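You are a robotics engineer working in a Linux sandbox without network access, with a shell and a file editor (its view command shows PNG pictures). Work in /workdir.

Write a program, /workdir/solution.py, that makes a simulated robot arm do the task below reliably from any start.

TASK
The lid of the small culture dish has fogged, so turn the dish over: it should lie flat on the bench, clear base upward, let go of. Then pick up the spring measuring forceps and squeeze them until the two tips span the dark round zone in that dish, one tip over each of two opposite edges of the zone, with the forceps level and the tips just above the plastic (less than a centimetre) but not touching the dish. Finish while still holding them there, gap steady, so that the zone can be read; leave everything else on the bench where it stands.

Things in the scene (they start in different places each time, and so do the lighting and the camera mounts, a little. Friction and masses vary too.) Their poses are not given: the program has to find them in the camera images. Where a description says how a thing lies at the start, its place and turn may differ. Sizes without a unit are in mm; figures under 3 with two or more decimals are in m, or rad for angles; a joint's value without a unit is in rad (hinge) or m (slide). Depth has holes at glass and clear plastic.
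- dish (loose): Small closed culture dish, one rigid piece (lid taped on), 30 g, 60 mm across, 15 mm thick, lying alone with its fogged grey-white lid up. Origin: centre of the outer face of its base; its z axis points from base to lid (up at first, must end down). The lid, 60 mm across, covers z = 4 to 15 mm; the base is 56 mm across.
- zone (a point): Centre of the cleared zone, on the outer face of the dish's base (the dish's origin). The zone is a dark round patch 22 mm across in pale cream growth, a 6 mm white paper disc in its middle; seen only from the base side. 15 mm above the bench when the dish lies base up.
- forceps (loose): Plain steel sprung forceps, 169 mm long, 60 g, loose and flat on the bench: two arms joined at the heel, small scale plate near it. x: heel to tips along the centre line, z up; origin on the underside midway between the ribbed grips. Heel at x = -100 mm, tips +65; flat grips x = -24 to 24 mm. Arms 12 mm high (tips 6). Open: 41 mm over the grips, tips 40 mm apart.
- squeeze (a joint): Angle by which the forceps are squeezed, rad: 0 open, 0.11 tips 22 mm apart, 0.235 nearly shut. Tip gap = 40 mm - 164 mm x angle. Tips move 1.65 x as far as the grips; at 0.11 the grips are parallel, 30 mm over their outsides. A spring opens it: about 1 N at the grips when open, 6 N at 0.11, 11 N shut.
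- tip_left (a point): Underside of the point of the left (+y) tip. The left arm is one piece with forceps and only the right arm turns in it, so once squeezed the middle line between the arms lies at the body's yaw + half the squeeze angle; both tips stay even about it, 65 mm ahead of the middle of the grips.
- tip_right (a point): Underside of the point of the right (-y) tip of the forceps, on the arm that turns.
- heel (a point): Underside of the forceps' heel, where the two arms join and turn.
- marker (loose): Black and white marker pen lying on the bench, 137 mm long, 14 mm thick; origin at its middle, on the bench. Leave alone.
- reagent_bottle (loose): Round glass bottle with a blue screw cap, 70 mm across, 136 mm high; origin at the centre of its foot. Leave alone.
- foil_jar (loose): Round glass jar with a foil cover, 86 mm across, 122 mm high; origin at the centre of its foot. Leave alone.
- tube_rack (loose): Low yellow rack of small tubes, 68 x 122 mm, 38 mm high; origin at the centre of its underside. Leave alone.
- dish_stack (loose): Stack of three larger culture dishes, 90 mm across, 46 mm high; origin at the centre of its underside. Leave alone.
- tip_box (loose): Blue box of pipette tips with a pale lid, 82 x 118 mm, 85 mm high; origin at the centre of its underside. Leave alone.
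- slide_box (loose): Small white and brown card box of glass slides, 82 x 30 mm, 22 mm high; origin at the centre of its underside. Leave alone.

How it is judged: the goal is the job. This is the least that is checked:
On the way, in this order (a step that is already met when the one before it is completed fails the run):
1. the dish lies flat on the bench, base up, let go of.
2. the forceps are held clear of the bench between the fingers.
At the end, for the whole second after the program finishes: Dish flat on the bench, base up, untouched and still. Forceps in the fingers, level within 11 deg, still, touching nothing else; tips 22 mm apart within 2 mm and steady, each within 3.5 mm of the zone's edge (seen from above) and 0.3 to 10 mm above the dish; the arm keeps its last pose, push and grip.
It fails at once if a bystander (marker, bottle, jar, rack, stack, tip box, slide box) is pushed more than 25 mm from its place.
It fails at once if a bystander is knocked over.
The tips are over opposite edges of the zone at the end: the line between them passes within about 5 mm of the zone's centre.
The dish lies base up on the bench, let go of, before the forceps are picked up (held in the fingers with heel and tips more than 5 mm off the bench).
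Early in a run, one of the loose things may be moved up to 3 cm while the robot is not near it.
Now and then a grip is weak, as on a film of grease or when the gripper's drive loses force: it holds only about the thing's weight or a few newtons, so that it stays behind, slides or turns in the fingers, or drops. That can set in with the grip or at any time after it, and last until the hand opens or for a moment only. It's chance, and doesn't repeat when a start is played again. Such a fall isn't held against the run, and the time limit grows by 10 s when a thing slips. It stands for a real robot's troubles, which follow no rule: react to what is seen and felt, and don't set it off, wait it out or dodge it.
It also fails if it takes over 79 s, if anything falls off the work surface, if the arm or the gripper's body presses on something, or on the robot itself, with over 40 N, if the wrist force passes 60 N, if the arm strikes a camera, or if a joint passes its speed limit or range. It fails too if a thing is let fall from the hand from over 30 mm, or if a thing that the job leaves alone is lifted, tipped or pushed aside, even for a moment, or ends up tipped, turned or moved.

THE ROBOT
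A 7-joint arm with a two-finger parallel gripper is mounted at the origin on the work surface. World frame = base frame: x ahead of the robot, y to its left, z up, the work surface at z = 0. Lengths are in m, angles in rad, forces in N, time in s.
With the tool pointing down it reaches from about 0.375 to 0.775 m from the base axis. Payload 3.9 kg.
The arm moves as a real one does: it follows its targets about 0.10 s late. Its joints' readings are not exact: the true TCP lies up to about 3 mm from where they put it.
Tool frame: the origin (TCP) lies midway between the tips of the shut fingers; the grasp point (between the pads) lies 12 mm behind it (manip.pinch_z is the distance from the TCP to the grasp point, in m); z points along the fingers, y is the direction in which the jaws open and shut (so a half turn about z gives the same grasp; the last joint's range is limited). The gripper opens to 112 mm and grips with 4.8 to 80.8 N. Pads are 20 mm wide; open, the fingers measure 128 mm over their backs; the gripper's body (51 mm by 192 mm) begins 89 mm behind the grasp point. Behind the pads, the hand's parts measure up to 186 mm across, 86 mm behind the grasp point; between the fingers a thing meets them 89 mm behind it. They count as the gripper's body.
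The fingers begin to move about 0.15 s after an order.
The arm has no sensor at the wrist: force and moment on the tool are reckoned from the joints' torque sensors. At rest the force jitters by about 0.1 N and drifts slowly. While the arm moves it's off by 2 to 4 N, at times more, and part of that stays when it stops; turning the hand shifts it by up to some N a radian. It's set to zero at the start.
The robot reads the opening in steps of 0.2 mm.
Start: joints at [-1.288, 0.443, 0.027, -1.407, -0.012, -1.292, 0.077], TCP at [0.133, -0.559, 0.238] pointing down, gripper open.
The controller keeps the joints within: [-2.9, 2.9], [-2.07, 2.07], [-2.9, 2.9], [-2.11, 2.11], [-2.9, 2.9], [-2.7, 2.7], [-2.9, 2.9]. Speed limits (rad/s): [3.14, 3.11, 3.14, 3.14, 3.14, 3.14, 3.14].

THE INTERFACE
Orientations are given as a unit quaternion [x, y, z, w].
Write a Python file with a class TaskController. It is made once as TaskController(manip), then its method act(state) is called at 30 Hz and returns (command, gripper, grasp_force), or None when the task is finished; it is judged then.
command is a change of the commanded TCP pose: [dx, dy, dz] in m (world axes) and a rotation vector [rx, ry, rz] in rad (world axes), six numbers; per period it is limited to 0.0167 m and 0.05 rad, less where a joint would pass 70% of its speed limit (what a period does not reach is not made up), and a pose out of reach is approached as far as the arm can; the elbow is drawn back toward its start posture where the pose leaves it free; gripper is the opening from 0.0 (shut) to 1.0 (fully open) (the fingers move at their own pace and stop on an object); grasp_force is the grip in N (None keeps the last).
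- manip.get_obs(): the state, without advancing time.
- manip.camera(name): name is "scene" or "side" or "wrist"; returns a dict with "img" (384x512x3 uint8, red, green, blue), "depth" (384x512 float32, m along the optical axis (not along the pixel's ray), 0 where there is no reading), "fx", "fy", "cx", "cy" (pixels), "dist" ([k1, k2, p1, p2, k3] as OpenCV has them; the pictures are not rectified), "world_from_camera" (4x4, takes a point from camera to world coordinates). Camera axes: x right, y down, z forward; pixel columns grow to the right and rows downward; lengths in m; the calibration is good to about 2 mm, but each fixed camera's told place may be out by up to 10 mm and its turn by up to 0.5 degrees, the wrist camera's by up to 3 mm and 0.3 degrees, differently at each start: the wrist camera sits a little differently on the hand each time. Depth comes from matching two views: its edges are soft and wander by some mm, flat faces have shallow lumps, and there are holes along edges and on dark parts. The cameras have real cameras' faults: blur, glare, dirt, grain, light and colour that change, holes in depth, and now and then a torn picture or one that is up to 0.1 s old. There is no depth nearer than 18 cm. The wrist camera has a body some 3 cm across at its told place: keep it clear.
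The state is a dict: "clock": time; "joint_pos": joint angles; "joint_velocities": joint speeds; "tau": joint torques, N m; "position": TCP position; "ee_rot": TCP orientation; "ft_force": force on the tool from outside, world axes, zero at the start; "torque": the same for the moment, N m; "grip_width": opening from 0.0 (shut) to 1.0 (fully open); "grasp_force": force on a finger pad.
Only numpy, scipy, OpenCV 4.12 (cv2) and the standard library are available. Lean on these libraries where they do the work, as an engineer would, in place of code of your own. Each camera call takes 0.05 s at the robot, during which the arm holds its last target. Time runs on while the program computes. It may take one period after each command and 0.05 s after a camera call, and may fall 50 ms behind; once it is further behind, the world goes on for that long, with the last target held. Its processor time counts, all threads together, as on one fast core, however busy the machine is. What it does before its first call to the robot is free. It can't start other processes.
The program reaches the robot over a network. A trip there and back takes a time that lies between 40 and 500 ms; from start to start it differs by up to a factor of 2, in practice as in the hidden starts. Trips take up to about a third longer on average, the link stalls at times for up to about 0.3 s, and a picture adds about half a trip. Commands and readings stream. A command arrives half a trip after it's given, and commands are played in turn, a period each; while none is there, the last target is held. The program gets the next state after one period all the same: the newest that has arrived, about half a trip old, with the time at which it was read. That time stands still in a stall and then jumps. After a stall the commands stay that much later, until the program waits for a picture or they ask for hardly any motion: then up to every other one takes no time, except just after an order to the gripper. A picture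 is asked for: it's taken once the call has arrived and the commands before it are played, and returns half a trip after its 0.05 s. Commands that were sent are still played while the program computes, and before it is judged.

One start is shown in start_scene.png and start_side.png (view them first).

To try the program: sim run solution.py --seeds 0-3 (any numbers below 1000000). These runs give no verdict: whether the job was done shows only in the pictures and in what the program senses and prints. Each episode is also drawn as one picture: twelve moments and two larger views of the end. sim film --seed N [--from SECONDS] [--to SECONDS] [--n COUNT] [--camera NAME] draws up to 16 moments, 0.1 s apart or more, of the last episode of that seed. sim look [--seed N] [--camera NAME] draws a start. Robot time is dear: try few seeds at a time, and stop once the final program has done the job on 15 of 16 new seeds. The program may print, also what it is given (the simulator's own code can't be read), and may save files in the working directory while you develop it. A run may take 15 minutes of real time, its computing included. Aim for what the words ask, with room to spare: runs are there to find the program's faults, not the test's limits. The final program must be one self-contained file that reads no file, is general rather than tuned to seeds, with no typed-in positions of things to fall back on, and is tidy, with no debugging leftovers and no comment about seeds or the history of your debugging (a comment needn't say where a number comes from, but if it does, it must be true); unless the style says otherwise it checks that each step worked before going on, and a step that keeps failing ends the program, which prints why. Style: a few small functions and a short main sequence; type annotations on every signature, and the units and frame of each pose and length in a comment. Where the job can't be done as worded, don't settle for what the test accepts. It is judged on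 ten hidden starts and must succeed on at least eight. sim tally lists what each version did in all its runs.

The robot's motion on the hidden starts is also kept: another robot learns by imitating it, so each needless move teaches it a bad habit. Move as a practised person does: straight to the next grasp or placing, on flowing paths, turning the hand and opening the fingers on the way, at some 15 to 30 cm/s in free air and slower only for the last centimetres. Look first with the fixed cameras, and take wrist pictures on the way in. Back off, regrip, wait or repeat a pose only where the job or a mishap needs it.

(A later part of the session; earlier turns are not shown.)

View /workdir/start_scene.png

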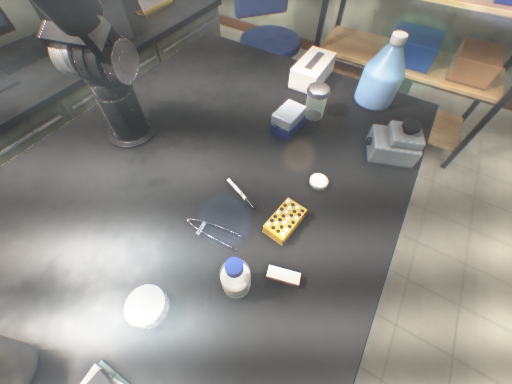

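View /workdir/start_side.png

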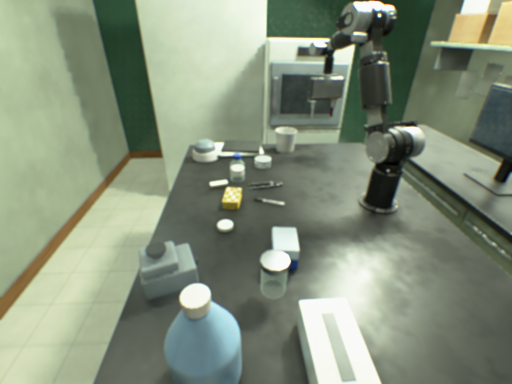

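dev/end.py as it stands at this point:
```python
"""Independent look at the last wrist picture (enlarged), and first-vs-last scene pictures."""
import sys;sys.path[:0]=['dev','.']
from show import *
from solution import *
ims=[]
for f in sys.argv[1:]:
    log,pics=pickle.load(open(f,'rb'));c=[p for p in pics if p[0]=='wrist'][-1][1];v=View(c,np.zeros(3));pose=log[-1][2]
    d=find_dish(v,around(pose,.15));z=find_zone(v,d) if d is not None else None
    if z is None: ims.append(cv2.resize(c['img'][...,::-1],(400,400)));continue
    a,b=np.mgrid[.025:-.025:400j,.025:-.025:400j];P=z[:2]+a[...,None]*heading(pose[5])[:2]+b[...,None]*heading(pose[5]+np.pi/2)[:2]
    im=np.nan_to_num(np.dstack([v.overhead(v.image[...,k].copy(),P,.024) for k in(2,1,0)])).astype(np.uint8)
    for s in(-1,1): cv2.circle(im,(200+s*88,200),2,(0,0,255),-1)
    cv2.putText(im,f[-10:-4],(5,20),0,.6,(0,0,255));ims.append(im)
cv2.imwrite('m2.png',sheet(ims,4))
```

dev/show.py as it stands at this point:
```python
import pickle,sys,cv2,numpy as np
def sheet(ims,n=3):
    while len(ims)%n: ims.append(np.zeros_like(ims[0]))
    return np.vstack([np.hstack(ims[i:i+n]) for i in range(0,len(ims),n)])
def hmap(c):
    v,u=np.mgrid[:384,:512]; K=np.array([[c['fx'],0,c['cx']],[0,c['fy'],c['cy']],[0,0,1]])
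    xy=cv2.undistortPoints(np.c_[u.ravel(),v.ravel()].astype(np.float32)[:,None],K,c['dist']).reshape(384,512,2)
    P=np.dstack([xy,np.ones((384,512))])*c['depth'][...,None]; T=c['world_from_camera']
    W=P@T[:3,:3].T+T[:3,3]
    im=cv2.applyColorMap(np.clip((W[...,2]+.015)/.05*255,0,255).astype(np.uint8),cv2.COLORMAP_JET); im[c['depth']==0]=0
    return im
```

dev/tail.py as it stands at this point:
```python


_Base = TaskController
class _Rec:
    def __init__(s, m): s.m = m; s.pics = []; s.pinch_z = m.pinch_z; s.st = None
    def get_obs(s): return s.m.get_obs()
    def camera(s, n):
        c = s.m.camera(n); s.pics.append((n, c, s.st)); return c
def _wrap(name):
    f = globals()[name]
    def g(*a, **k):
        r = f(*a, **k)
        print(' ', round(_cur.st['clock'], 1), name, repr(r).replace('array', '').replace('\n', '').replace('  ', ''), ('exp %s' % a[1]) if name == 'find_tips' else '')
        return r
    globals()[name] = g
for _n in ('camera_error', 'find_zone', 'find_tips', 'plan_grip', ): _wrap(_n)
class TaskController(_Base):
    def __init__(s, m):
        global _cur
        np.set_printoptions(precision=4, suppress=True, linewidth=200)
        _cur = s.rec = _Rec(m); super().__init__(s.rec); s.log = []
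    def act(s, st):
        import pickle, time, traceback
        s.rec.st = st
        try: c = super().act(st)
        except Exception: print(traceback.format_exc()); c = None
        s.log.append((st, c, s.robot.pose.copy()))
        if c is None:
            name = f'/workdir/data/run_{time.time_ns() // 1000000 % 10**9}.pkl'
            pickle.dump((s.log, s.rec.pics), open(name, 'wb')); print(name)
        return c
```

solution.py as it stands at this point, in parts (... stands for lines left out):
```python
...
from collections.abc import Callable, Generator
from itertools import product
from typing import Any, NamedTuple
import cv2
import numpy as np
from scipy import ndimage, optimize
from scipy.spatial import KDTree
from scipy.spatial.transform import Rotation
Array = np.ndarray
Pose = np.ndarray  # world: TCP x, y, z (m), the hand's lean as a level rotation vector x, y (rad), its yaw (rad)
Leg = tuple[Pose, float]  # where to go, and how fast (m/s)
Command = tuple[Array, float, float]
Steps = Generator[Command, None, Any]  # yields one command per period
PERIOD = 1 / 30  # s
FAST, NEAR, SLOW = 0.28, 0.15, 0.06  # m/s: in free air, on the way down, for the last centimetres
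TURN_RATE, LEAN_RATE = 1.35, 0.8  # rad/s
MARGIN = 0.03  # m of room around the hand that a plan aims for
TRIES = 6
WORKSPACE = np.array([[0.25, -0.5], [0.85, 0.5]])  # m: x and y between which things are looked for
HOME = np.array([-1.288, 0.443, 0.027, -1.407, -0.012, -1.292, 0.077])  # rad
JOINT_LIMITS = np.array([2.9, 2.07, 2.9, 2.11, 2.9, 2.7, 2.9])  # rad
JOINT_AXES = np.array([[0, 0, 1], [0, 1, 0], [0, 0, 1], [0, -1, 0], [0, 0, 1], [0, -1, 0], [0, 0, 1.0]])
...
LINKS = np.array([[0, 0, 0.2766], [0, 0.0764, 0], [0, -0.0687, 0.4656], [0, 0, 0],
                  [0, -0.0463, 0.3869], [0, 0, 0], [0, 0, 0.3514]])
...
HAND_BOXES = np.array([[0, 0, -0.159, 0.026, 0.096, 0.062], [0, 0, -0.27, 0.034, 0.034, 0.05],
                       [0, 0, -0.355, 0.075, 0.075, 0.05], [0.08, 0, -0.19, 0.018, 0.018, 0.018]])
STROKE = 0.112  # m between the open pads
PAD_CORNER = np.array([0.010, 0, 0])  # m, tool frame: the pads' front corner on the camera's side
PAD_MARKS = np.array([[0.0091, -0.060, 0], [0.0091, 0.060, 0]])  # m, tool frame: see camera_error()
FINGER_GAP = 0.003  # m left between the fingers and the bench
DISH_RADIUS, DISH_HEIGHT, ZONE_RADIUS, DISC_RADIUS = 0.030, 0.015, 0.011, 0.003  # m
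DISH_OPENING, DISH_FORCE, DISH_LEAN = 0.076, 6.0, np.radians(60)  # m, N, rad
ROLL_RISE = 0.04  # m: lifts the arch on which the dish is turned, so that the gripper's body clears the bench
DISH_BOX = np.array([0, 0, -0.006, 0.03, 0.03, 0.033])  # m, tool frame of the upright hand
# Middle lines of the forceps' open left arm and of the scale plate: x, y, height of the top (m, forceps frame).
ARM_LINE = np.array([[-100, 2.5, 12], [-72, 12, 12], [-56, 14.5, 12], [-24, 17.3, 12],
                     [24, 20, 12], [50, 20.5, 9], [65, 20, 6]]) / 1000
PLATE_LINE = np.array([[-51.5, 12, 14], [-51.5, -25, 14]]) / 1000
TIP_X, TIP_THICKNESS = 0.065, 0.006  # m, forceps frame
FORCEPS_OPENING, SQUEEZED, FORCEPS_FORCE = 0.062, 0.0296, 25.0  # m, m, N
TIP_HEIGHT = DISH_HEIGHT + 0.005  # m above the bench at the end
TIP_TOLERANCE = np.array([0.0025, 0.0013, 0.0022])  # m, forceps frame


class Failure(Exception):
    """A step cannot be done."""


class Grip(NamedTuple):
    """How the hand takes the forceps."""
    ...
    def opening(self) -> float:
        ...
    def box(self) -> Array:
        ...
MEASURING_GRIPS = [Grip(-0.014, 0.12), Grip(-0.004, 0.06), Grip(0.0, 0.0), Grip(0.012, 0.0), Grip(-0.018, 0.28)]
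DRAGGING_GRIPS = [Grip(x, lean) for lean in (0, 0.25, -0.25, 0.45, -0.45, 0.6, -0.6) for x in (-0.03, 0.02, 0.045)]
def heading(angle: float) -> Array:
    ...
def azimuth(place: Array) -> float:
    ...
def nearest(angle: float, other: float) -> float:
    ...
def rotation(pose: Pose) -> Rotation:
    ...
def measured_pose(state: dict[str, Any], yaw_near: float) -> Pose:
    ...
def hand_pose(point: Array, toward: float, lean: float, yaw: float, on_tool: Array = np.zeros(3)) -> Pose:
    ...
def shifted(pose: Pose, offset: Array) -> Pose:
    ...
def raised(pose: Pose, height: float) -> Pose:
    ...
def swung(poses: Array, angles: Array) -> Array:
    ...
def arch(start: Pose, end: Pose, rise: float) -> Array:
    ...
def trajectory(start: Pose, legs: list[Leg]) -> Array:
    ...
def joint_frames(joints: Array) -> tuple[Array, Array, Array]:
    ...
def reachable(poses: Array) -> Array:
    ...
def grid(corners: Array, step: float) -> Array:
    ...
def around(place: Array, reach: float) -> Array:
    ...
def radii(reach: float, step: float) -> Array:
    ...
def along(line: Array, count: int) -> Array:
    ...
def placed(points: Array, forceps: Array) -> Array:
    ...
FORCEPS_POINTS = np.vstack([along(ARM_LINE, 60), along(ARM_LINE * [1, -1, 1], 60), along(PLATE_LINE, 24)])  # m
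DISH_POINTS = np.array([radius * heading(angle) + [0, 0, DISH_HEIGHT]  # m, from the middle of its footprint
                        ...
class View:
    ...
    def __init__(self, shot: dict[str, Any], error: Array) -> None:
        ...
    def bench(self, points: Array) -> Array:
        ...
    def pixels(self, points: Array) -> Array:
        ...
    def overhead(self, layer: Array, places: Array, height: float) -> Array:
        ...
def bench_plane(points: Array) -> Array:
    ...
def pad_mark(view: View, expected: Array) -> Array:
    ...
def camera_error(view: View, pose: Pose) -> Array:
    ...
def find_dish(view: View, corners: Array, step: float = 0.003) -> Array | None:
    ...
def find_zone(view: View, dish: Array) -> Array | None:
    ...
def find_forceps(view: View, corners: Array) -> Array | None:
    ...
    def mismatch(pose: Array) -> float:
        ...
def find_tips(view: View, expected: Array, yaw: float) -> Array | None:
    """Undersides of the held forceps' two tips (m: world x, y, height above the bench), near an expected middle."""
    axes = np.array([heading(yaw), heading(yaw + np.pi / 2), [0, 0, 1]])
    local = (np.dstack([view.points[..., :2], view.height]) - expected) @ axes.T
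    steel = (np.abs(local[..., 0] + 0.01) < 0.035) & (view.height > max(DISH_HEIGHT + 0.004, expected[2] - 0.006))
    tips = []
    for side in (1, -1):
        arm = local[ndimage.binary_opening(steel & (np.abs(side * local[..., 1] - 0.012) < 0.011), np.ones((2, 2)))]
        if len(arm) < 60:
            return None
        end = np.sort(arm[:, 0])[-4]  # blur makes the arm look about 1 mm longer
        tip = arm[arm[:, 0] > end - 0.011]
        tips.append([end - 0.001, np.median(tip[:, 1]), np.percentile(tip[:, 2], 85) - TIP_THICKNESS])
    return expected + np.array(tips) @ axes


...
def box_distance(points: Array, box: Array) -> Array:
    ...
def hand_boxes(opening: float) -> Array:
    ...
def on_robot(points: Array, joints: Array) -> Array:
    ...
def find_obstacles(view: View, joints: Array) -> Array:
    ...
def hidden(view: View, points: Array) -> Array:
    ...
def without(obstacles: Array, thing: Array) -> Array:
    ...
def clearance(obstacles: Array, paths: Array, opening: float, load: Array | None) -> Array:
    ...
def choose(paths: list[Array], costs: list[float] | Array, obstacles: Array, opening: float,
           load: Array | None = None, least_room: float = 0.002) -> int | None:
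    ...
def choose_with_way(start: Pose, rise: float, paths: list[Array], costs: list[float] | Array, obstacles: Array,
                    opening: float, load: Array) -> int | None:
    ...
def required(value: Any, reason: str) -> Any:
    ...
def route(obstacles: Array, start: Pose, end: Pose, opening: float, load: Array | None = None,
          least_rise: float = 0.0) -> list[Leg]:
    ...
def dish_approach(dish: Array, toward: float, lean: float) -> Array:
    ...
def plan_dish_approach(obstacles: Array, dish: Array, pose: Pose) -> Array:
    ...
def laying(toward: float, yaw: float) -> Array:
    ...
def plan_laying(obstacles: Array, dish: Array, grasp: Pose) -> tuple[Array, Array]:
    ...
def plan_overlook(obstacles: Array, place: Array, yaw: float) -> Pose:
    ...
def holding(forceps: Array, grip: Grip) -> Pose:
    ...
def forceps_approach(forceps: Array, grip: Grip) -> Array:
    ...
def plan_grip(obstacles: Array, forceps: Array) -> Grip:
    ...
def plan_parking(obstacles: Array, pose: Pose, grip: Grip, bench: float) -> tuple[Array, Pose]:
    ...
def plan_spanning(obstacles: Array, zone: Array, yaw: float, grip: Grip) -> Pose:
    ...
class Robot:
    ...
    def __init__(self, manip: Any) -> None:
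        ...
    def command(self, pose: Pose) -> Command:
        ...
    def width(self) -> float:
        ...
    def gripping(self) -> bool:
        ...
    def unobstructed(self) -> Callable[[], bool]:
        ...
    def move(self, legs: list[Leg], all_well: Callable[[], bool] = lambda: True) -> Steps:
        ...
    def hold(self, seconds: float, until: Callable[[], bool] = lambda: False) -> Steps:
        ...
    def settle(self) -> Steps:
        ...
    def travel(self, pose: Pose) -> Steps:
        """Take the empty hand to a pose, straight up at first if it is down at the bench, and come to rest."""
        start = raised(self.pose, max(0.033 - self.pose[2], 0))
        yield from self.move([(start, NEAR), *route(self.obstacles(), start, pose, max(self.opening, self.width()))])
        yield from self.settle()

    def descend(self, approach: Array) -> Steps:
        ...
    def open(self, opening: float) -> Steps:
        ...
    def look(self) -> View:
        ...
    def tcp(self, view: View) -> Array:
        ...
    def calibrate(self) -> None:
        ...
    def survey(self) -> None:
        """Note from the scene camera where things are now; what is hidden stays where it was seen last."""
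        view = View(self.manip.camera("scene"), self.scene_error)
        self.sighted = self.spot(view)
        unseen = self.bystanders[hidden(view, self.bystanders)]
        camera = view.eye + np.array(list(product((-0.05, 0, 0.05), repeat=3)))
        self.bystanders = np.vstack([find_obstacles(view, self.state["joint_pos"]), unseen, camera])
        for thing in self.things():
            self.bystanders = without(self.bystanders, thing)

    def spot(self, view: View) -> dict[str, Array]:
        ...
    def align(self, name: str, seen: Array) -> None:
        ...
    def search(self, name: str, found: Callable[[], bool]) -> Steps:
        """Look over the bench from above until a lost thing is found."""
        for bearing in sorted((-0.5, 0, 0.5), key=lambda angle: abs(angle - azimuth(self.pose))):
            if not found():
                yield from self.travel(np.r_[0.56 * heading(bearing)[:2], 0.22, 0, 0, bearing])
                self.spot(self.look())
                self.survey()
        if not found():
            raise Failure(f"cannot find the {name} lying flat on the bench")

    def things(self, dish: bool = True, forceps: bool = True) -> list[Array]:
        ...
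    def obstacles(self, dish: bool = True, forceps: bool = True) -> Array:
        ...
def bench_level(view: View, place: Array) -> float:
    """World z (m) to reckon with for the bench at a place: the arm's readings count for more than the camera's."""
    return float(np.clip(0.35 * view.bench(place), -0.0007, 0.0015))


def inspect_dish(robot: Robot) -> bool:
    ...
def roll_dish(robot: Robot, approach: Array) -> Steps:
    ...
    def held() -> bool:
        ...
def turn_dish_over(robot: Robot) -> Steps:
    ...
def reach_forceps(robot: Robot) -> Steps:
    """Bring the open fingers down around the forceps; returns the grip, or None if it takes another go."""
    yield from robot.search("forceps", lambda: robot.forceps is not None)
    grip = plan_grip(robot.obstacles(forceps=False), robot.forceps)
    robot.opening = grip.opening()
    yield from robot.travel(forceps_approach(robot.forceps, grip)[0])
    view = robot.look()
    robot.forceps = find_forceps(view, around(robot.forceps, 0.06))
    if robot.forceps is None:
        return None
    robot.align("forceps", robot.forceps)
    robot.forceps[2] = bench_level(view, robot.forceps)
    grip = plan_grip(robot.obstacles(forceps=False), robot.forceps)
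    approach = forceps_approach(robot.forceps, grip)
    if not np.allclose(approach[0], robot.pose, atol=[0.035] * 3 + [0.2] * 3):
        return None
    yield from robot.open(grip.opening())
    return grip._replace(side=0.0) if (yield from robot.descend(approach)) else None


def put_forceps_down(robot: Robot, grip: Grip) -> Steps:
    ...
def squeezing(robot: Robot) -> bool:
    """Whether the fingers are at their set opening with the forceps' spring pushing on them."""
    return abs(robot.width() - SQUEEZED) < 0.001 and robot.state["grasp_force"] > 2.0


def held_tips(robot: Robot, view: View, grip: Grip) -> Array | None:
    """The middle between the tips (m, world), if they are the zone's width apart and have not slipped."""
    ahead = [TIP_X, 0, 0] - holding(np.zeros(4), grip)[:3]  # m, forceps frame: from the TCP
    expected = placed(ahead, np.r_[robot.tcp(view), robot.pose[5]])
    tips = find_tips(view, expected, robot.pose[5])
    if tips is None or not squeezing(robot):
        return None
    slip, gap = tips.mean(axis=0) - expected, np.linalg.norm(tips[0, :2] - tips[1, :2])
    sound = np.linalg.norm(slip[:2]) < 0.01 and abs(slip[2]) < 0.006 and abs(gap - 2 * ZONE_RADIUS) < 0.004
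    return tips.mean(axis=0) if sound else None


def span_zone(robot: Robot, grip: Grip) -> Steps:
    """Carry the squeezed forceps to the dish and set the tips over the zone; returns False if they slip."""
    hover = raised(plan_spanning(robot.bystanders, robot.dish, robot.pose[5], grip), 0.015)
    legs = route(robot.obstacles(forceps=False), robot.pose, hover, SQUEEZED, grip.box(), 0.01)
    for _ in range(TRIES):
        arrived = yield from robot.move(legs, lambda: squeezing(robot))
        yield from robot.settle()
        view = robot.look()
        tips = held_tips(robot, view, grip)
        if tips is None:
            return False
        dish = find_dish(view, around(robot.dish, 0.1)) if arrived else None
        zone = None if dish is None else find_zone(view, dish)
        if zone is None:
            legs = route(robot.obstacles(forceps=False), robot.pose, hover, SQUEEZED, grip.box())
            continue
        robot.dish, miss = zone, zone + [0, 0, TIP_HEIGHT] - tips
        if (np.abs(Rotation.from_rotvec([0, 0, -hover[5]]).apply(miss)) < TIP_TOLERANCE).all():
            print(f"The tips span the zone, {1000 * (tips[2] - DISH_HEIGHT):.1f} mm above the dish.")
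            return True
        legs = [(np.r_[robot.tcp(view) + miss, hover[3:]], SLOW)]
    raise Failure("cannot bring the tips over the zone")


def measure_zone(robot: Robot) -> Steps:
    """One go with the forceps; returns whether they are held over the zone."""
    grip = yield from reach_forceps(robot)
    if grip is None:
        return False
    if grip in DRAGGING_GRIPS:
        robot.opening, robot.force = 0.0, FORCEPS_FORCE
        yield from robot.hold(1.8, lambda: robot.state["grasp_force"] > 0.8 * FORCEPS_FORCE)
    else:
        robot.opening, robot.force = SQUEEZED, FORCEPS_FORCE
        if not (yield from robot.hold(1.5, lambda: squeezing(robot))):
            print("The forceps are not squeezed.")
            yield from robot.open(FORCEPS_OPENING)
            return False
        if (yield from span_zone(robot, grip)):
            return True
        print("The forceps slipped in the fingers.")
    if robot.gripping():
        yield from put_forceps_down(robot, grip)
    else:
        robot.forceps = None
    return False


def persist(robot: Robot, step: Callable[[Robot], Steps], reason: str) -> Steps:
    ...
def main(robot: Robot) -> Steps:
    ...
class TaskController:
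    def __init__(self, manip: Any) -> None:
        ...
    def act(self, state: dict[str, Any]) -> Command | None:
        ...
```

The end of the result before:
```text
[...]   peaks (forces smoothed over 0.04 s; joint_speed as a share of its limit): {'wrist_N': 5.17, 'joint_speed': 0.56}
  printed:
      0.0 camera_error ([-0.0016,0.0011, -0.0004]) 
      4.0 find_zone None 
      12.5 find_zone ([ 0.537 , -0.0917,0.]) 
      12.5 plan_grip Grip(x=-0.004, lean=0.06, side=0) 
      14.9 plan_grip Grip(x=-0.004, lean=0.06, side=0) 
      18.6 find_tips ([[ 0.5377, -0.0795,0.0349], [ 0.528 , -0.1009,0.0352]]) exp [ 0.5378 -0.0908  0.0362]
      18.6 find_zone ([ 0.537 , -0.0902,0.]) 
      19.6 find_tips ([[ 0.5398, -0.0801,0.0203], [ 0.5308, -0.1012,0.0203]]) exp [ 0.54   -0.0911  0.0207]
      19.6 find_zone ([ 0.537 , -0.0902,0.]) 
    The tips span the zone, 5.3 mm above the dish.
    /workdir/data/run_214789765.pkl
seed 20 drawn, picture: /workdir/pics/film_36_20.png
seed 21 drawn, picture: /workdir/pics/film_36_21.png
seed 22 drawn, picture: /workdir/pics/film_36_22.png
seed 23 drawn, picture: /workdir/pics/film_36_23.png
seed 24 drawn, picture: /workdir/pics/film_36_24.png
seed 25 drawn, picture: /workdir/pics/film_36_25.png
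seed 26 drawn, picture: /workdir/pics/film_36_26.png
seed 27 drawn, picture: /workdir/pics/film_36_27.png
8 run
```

```bash
cd /workdir; python3 dev/end.py $(grep -o 'data/run.*pkl' dev/b1.txt); cat > dev/clear.py <<'E'
"""Least room between the hand, as it really moved, and the bystanders; speed profile; pauses."""
import sys;sys.path[:0]=['dev','.']
from show import *
from solution import *
class M:
    def camera(s,n): return s.c
im=np.zeros((130*len(sys.argv[1:]),1500,3),np.uint8)
for k,f in enumerate(sys.argv[1:]):
    log,pics,*x=pickle.load(open(f,'rb'));m=M();r=Robot(m)
    for n,c,o in pics:
        if n=='scene': m.c=c;r.state=o;r.survey()
    P=np.array([measured_pose(s,p[5]) for s,c,p in log]);T=np.array([s['clock'] for s,c,p in log]);W=np.array([s['grip_width']*STROKE for s,c,p in log])
    room=np.concatenate([clearance(r.bystanders,P[None,i:i+5],W[i:i+5].max(),None)[0] for i in range(0,len(P),5)])
    Q=np.array([s['joint_pos'] for s,c,p in log])
    print(f,'room %.0f at %.1f'%(room.min()*1000,T[room.argmin()]),'joint margin %.2f'%(JOINT_LIMITS-abs(Q)).min(),'low corner %.1f'%(1000*(P[:,2]-.01*abs(rotation(P).as_matrix()[:,2,0])).min()))
    ok=np.r_[True,np.diff(T)>0];t=np.arange(0,T[-1],.1);I=np.column_stack([np.interp(t,T[ok],c[ok]) for c in P.T]);v=np.linalg.norm(np.diff(I[:,:3],axis=0),axis=1)*10;w=np.linalg.norm(np.diff(I[:,3:],axis=0),axis=1)*10
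    for y,col in((v*300,(0,255,0)),(w*50,(0,160,255)),(I[1:,2]*400,(255,150,0))): cv2.polylines(im,[np.c_[t[1:]*50,130*k+125-y].astype(np.int32)],False,col)
cv2.imwrite('m.png',im)
E
python3 dev/clear.py $(grep -o 'data/run.*pkl' dev/b1.txt)
```

View /workdir/m2.png

View /workdir/m.png

```text
data/run_214772342.pkl room 22 at 10.0 joint margin 0.13 low corner 1.2
data/run_214772263.pkl room 10 at 18.1 joint margin 0.30 low corner -0.0
data/run_214772226.pkl room 22 at 17.3 joint margin 0.12 low corner 1.8
data/run_214771768.pkl room 0 at 10.3 joint margin 0.18 low corner 1.6
data/run_214787519.pkl room 18 at 6.0 joint margin 0.17 low corner 1.0
data/run_214789905.pkl room 24 at 12.0 joint margin 0.17 low corner 2.4
data/run_214789785.pkl room 20 at 11.4 joint margin 0.19 low corner 1.5
data/run_214789765.pkl room 27 at 10.4 joint margin 0.16 low corner 2.8
```

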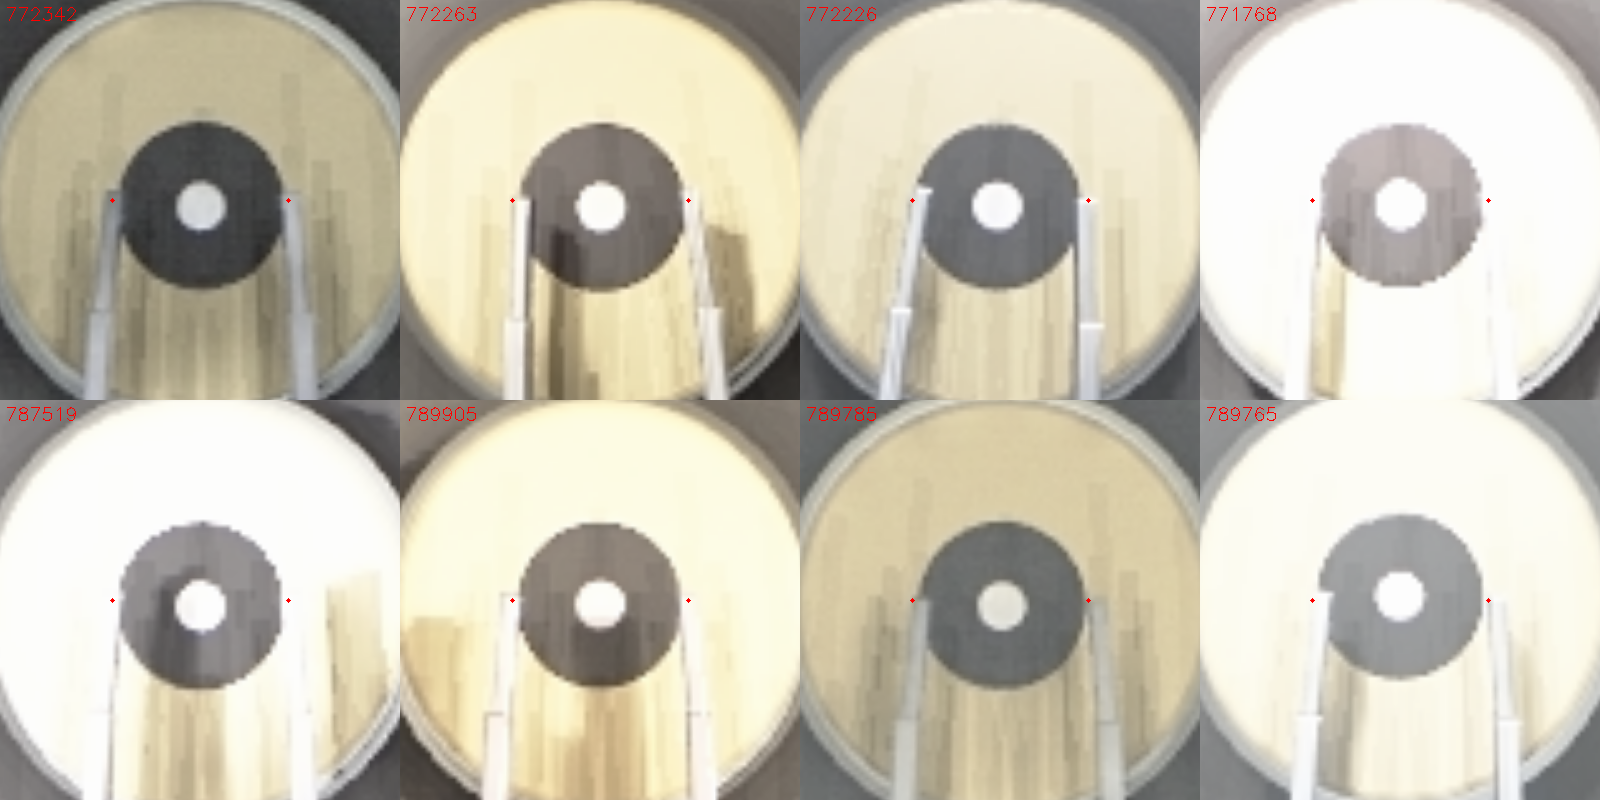

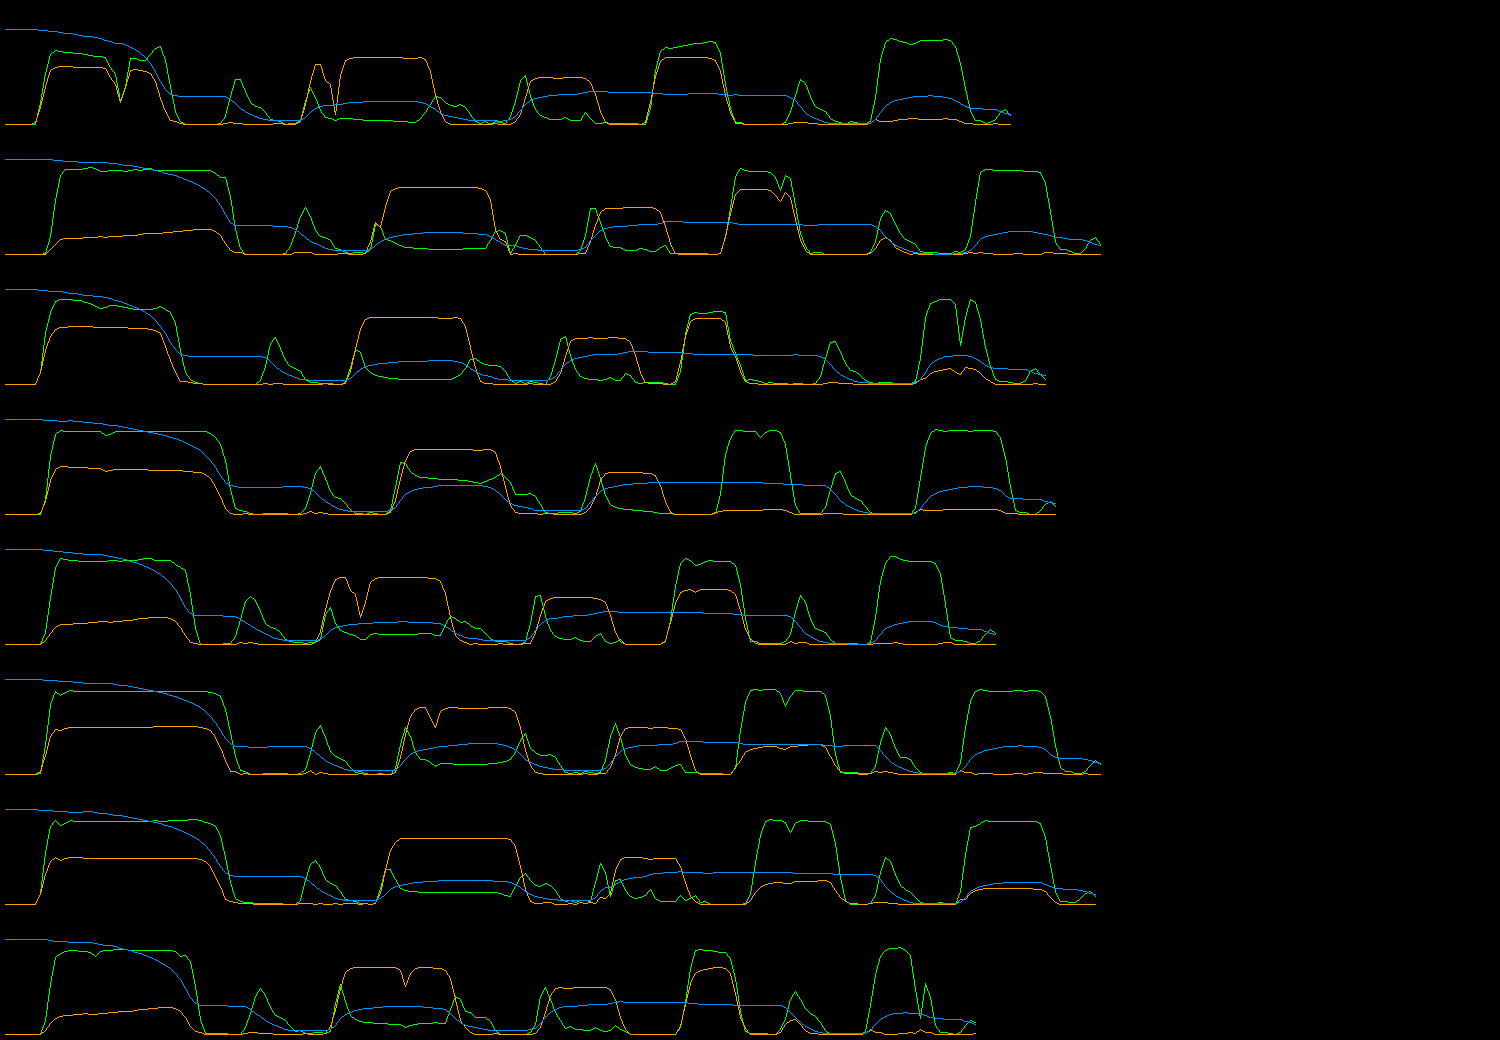

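```bash
cd /workdir; python3 - <<'E'
s=open('/workdir/solution.py').read()
def rep(a,b):
    global s
    assert s.count(a)==1,(s.count(a),a); s=s.replace(a,b)
rep('-0.0007, 0.0015','0, 0.0015')
rep('''straight up at first if it is down at the bench, and come to rest."""''','''straight up at first if it is down at the bench."""''')
rep('''max(self.opening, self.width()))])
        yield from self.settle()
''','''max(self.opening, self.width()))])
''')
rep('''        view = View(self.manip.camera("scene"), self.scene_error)
''','''        view = View(self.manip.camera("scene"), self.scene_error)
        self.state = self.manip.get_obs()
''')
rep('''                self.spot(self.look())
                self.survey()
''','''                self.survey()
                self.spot(self.look())
''')
rep('''forceps_approach(robot.forceps, grip)[0])
''','''forceps_approach(robot.forceps, grip)[0])
    yield from robot.settle()
''')
rep('abs(robot.width() - SQUEEZED) < 0.001 and','abs(robot.width() - robot.opening) < 0.0015 and')
rep('''        end = np.sort(arm[:, 0])[-4]  # blur makes the arm look about 1 mm longer
        tip = arm[arm[:, 0] > end - 0.011]
        tips.append([end - 0.001, np.median(tip[:, 1]), np.percentile(tip[:, 2], 85) - TIP_THICKNESS])
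''','''        end = np.sort(arm[:, 0])[-4]
        last = arm[arm[:, 0] > end - 0.011]  # blur lengthens it a little, and it slants inward toward the tip
        tips.append([end - 0.001, np.median(last[:, 1]) - side * 0.0004, np.percentile(last[:, 2], 85) - TIP_THICKNESS])
''')
rep('''    """The middle between the tips (m, world), if they are the zone's width apart and have not slipped."""''','''    """The two tips (m, world), if the forceps are squeezed and have not slipped in the fingers."""''')
rep('''    slip, gap = tips.mean(axis=0) - expected, np.linalg.norm(tips[0, :2] - tips[1, :2])
    sound = np.linalg.norm(slip[:2]) < 0.01 and abs(slip[2]) < 0.006 and abs(gap - 2 * ZONE_RADIUS) < 0.004
    return tips.mean(axis=0) if sound else None
''','''    slip = tips.mean(axis=0) - expected
    return tips if np.linalg.norm(slip[:2]) < 0.01 and abs(slip[2]) < 0.006 else None
''')
rep('''        robot.dish, miss = zone, zone + [0, 0, TIP_HEIGHT] - tips
        if (np.abs(Rotation.from_rotvec([0, 0, -hover[5]]).apply(miss)) < TIP_TOLERANCE).all():
            print(f"The tips span the zone, {1000 * (tips[2] - DISH_HEIGHT):.1f} mm above the dish.")
            return True
''','''        robot.dish, miss = zone, zone + [0, 0, TIP_HEIGHT] - tips.mean(axis=0)
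        gap = np.linalg.norm(tips[0, :2] - tips[1, :2])
        if abs(gap - 2 * ZONE_RADIUS) > GAP_TOLERANCE:
            robot.opening += np.clip((2 * ZONE_RADIUS - gap) / TIP_LEVER, -0.001, 0.001)
        elif (np.abs(Rotation.from_rotvec([0, 0, -hover[5]]).apply(miss)) < TIP_TOLERANCE).all():
            height = tips[:, 2].mean() - DISH_HEIGHT
            print(f"The tips span the zone, {1000 * gap:.1f} mm apart and {1000 * height:.1f} mm above the dish.")
            return True
''')
rep('''0.0022])  # m, forceps frame
''','''0.0022])  # m, forceps frame
GAP_TOLERANCE, TIP_LEVER = 0.001, 1.65  # m; how much farther the tips move than the grips
''')
rep('''        robot.opening, robot.force = SQUEEZED, FORCEPS_FORCE
        if not (yield from robot.hold(1.5, lambda: squeezing(robot))):''','''        robot.opening, robot.force = SQUEEZED, FORCEPS_FORCE
        if not (yield from robot.hold(1.5, lambda: squeezing(robot))):''')
open('/workdir/solution.py','w').write(s)
s=open('/workdir/dev/tail.py').read()
rep("pickle.dump((s.log, s.rec.pics)","pickle.dump((s.log, s.rec.pics, s.robot.bystanders)")
rep("        s.log.append(","        if c is not None and 'fault' in globals(): c = fault(s, st, c)\n        s.log.append(")
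open('/workdir/dev/tail.py','w').write(s)
E
sed -i 's/^log,pics=/log,pics,*_=/; s/^    log,pics=/    log,pics,*_=/' dev/{pics,log,end,replay}.py
sed -i "s/^    P=np.array(\[measured/    if x: r.bystanders=x[0]\n&/" dev/clear.py
cat > dev/fault.py <<'E'

import random
_F = dict(dish=random.choice(DISH_AT), forceps=random.choice(FORCEPS_KIND), nd=0, nf=0)
def fault(s, st, c):
    r = s.robot
    if abs(r.opening - 0.045) < 1e-6:
        _F['nd'] += 1
        if _F['nd'] == _F['dish']: print('INJECT dish', _F['dish'], st['clock'])
        if _F['dish'] <= _F['nd'] < _F['dish'] + 5: return c[0], 0.063 / STROKE, c[2]
    if abs(r.opening - SQUEEZED) < 0.003:
        _F['nf'] += 1; at, w, n = _F['forceps']
        if _F['nf'] == at: print('INJECT forceps', _F['forceps'], st['clock'])
        if at <= _F['nf'] < at + n: return c[0], w / STROKE, c[2]
    return c
E
cat > dev/gof.sh <<'E'
cd /workdir; (cat solution.py dev/tail.py; echo "DISH_AT=[$2]; FORCEPS_KIND=[$3]"; cat dev/fault.py) > dev/recf.py; sim run dev/recf.py --seeds $1
E
sh dev/gof.sh 22 16 "(30,0.039,30)"; sh dev/gof.sh 21 45 "(35,0.046,8)";  sh dev/gof.sh 24 80 "(22,0.041,6)"
```

```text
seed 22: ran (27.43 s, 1.02 s of it while the program computed)
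  peaks (forces smoothed over 0.04 s; joint_speed as a share of its limit): {'wrist_N': 11.1, 'joint_speed': 0.41}
  printed:
      0.0 camera_error ([-0., -0.0004, -0.0012]) 
      3.5 find_zone None 
    INJECT dish 16 5.7167
      11.9 find_zone ([ 0.5452, -0.0394,0.]) 
      11.9 plan_grip Grip(x=-0.014, lean=0.12, side=0) 
      14.5 plan_grip Grip(x=-0.014, lean=0.12, side=-0.012) 
    INJECT forceps (30, 0.039, 30) 17.3083
      18.0 find_tips None exp [0.6465 0.1408 0.0596]
    The forceps slipped in the fingers.
      20.0 plan_grip Grip(x=-0.014, lean=0.12, side=0) 
      21.0 plan_grip Grip(x=-0.014, lean=0.12, side=0) 
      24.8 find_tips ([[ 0.5375, -0.0334,0.0342], [ 0.5494, -0.052 ,0.0339]]) exp [ 0.5462 -0.0403  0.0366]
      24.8 find_zone ([ 0.5452, -0.0384,0.]) 
      25.9 find_tips ([[ 0.5397, -0.029 ,0.0208], [ 0.5507, -0.0479,0.0208]]) exp [ 0.5474 -0.0364  0.0227]
      25.9 find_zone ([ 0.5452, -0.0384,0.]) 
    The tips span the zone, 21.9 mm apart and 5.8 mm above the dish.
    /workdir/data/run_214870614.pkl
seed 22 drawn, picture: /workdir/pics/film_37_22.png
1 run
seed 21: ran (43.79 s, 2.27 s of it while the program computed)
  peaks (forces smoothed over 0.04 s; joint_speed as a share of its limit): {'wrist_N': 7.1, 'joint_speed': 0.41}
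  printed:
      0.0 camera_error ([0.0001, 0.0012, 0.0013]) 
      4.5 find_zone None 
    The dish slipped out of the fingers.
      9.5 find_zone None 
      12.0 find_zone None 
    INJECT dish 45 14.2333
    The dish slipped out of the fingers.
      17.0 find_zone None 
      19.3 find_zone None 
      27.4 find_zone ([0.5924, 0.1242, 0.]) 
      27.4 plan_grip Grip(x=-0.03, lean=0.25, side=0) 
      30.1 plan_grip Grip(x=-0.018, lean=0.28, side=0.022) 
    INJECT forceps (35, 0.046, 8) 33.325
      33.9 find_tips None exp [ 0.6683 -0.196   0.0536]
    The forceps slipped in the fingers.
      35.5 plan_grip Grip(x=-0.014, lean=0.12, side=0) 
      37.4 plan_grip Grip(x=-0.014, lean=0.12, side=0) 
      41.3 find_tips ([[0.5993, 0.1277, 0.0342], [0.5883, 0.1082, 0.034 ]]) exp [0.5971 0.1171 0.0365]
      41.3 find_zone ([0.5919, 0.1252, 0.]) 
      42.2 find_tips ([[0.5981, 0.1334, 0.0214], [0.587 , 0.1145, 0.0209]]) exp [0.5951 0.1236 0.0228]
      42.2 find_zone ([0.5919, 0.1252, 0.]) 
    The tips span the zone, 21.9 mm apart and 6.1 mm above the dish.
    /workdir/data/run_214909855.pkl
seed 21 drawn, picture: /workdir/pics/film_38_21.png
1 run
seed 24: ran (47.29 s, 1.93 s of it while the program computed)
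  peaks (forces smoothed over 0.04 s; joint_speed as a share of its limit): {'wrist_N': 11.36, 'joint_speed': 0.66}
  printed:
      0.0 camera_error ([0.0027, 0.0032, 0.0009]) 
      3.8 find_zone None 
      7.5 find_zone None 
    INJECT dish 80 12.0333
    The dish slipped out of the fingers.
      15.1 find_zone None 
      17.9 find_zone None 
      22.2 find_zone None 
      24.7 find_zone None 
      33.0 find_zone ([ 0.4848, -0.0403,0.]) 
      33.0 plan_grip Grip(x=-0.014, lean=0.12, side=0) 
      35.7 plan_grip Grip(x=-0.014, lean=0.12, side=0) 
    INJECT forceps (22, 0.041, 6) 37.8333
      38.6 find_tips ([[0.6231, 0.1762, 0.0589], [0.6163, 0.15, 0.0582]]) exp [0.6273 0.1589 0.0443]
    The forceps slipped in the fingers.
      40.3 plan_grip Grip(x=-0.014, lean=0.12, side=0) 
      41.1 plan_grip Grip(x=-0.014, lean=0.12, side=0) 
      44.6 find_tips ([[ 0.4946, -0.0347,0.0349], [ 0.4728, -0.0388,0.0346]]) exp [ 0.4853 -0.0399  0.0369]
      44.6 find_zone ([ 0.4858, -0.0388,0.]) 
      45.7 find_tips ([[ 0.4964, -0.038 ,0.0214], [ 0.475 , -0.042 ,0.0207]]) exp [ 0.4872 -0.0426  0.0223]
      45.7 find_zone ([ 0.4858, -0.0388,0.]) 
    The tips span the zone, 21.8 mm apart and 6.1 mm above the dish.
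    /workdir/data/run_214950145.pkl
seed 24 drawn, picture: /workdir/pics/film_39_24.png
1 run
```

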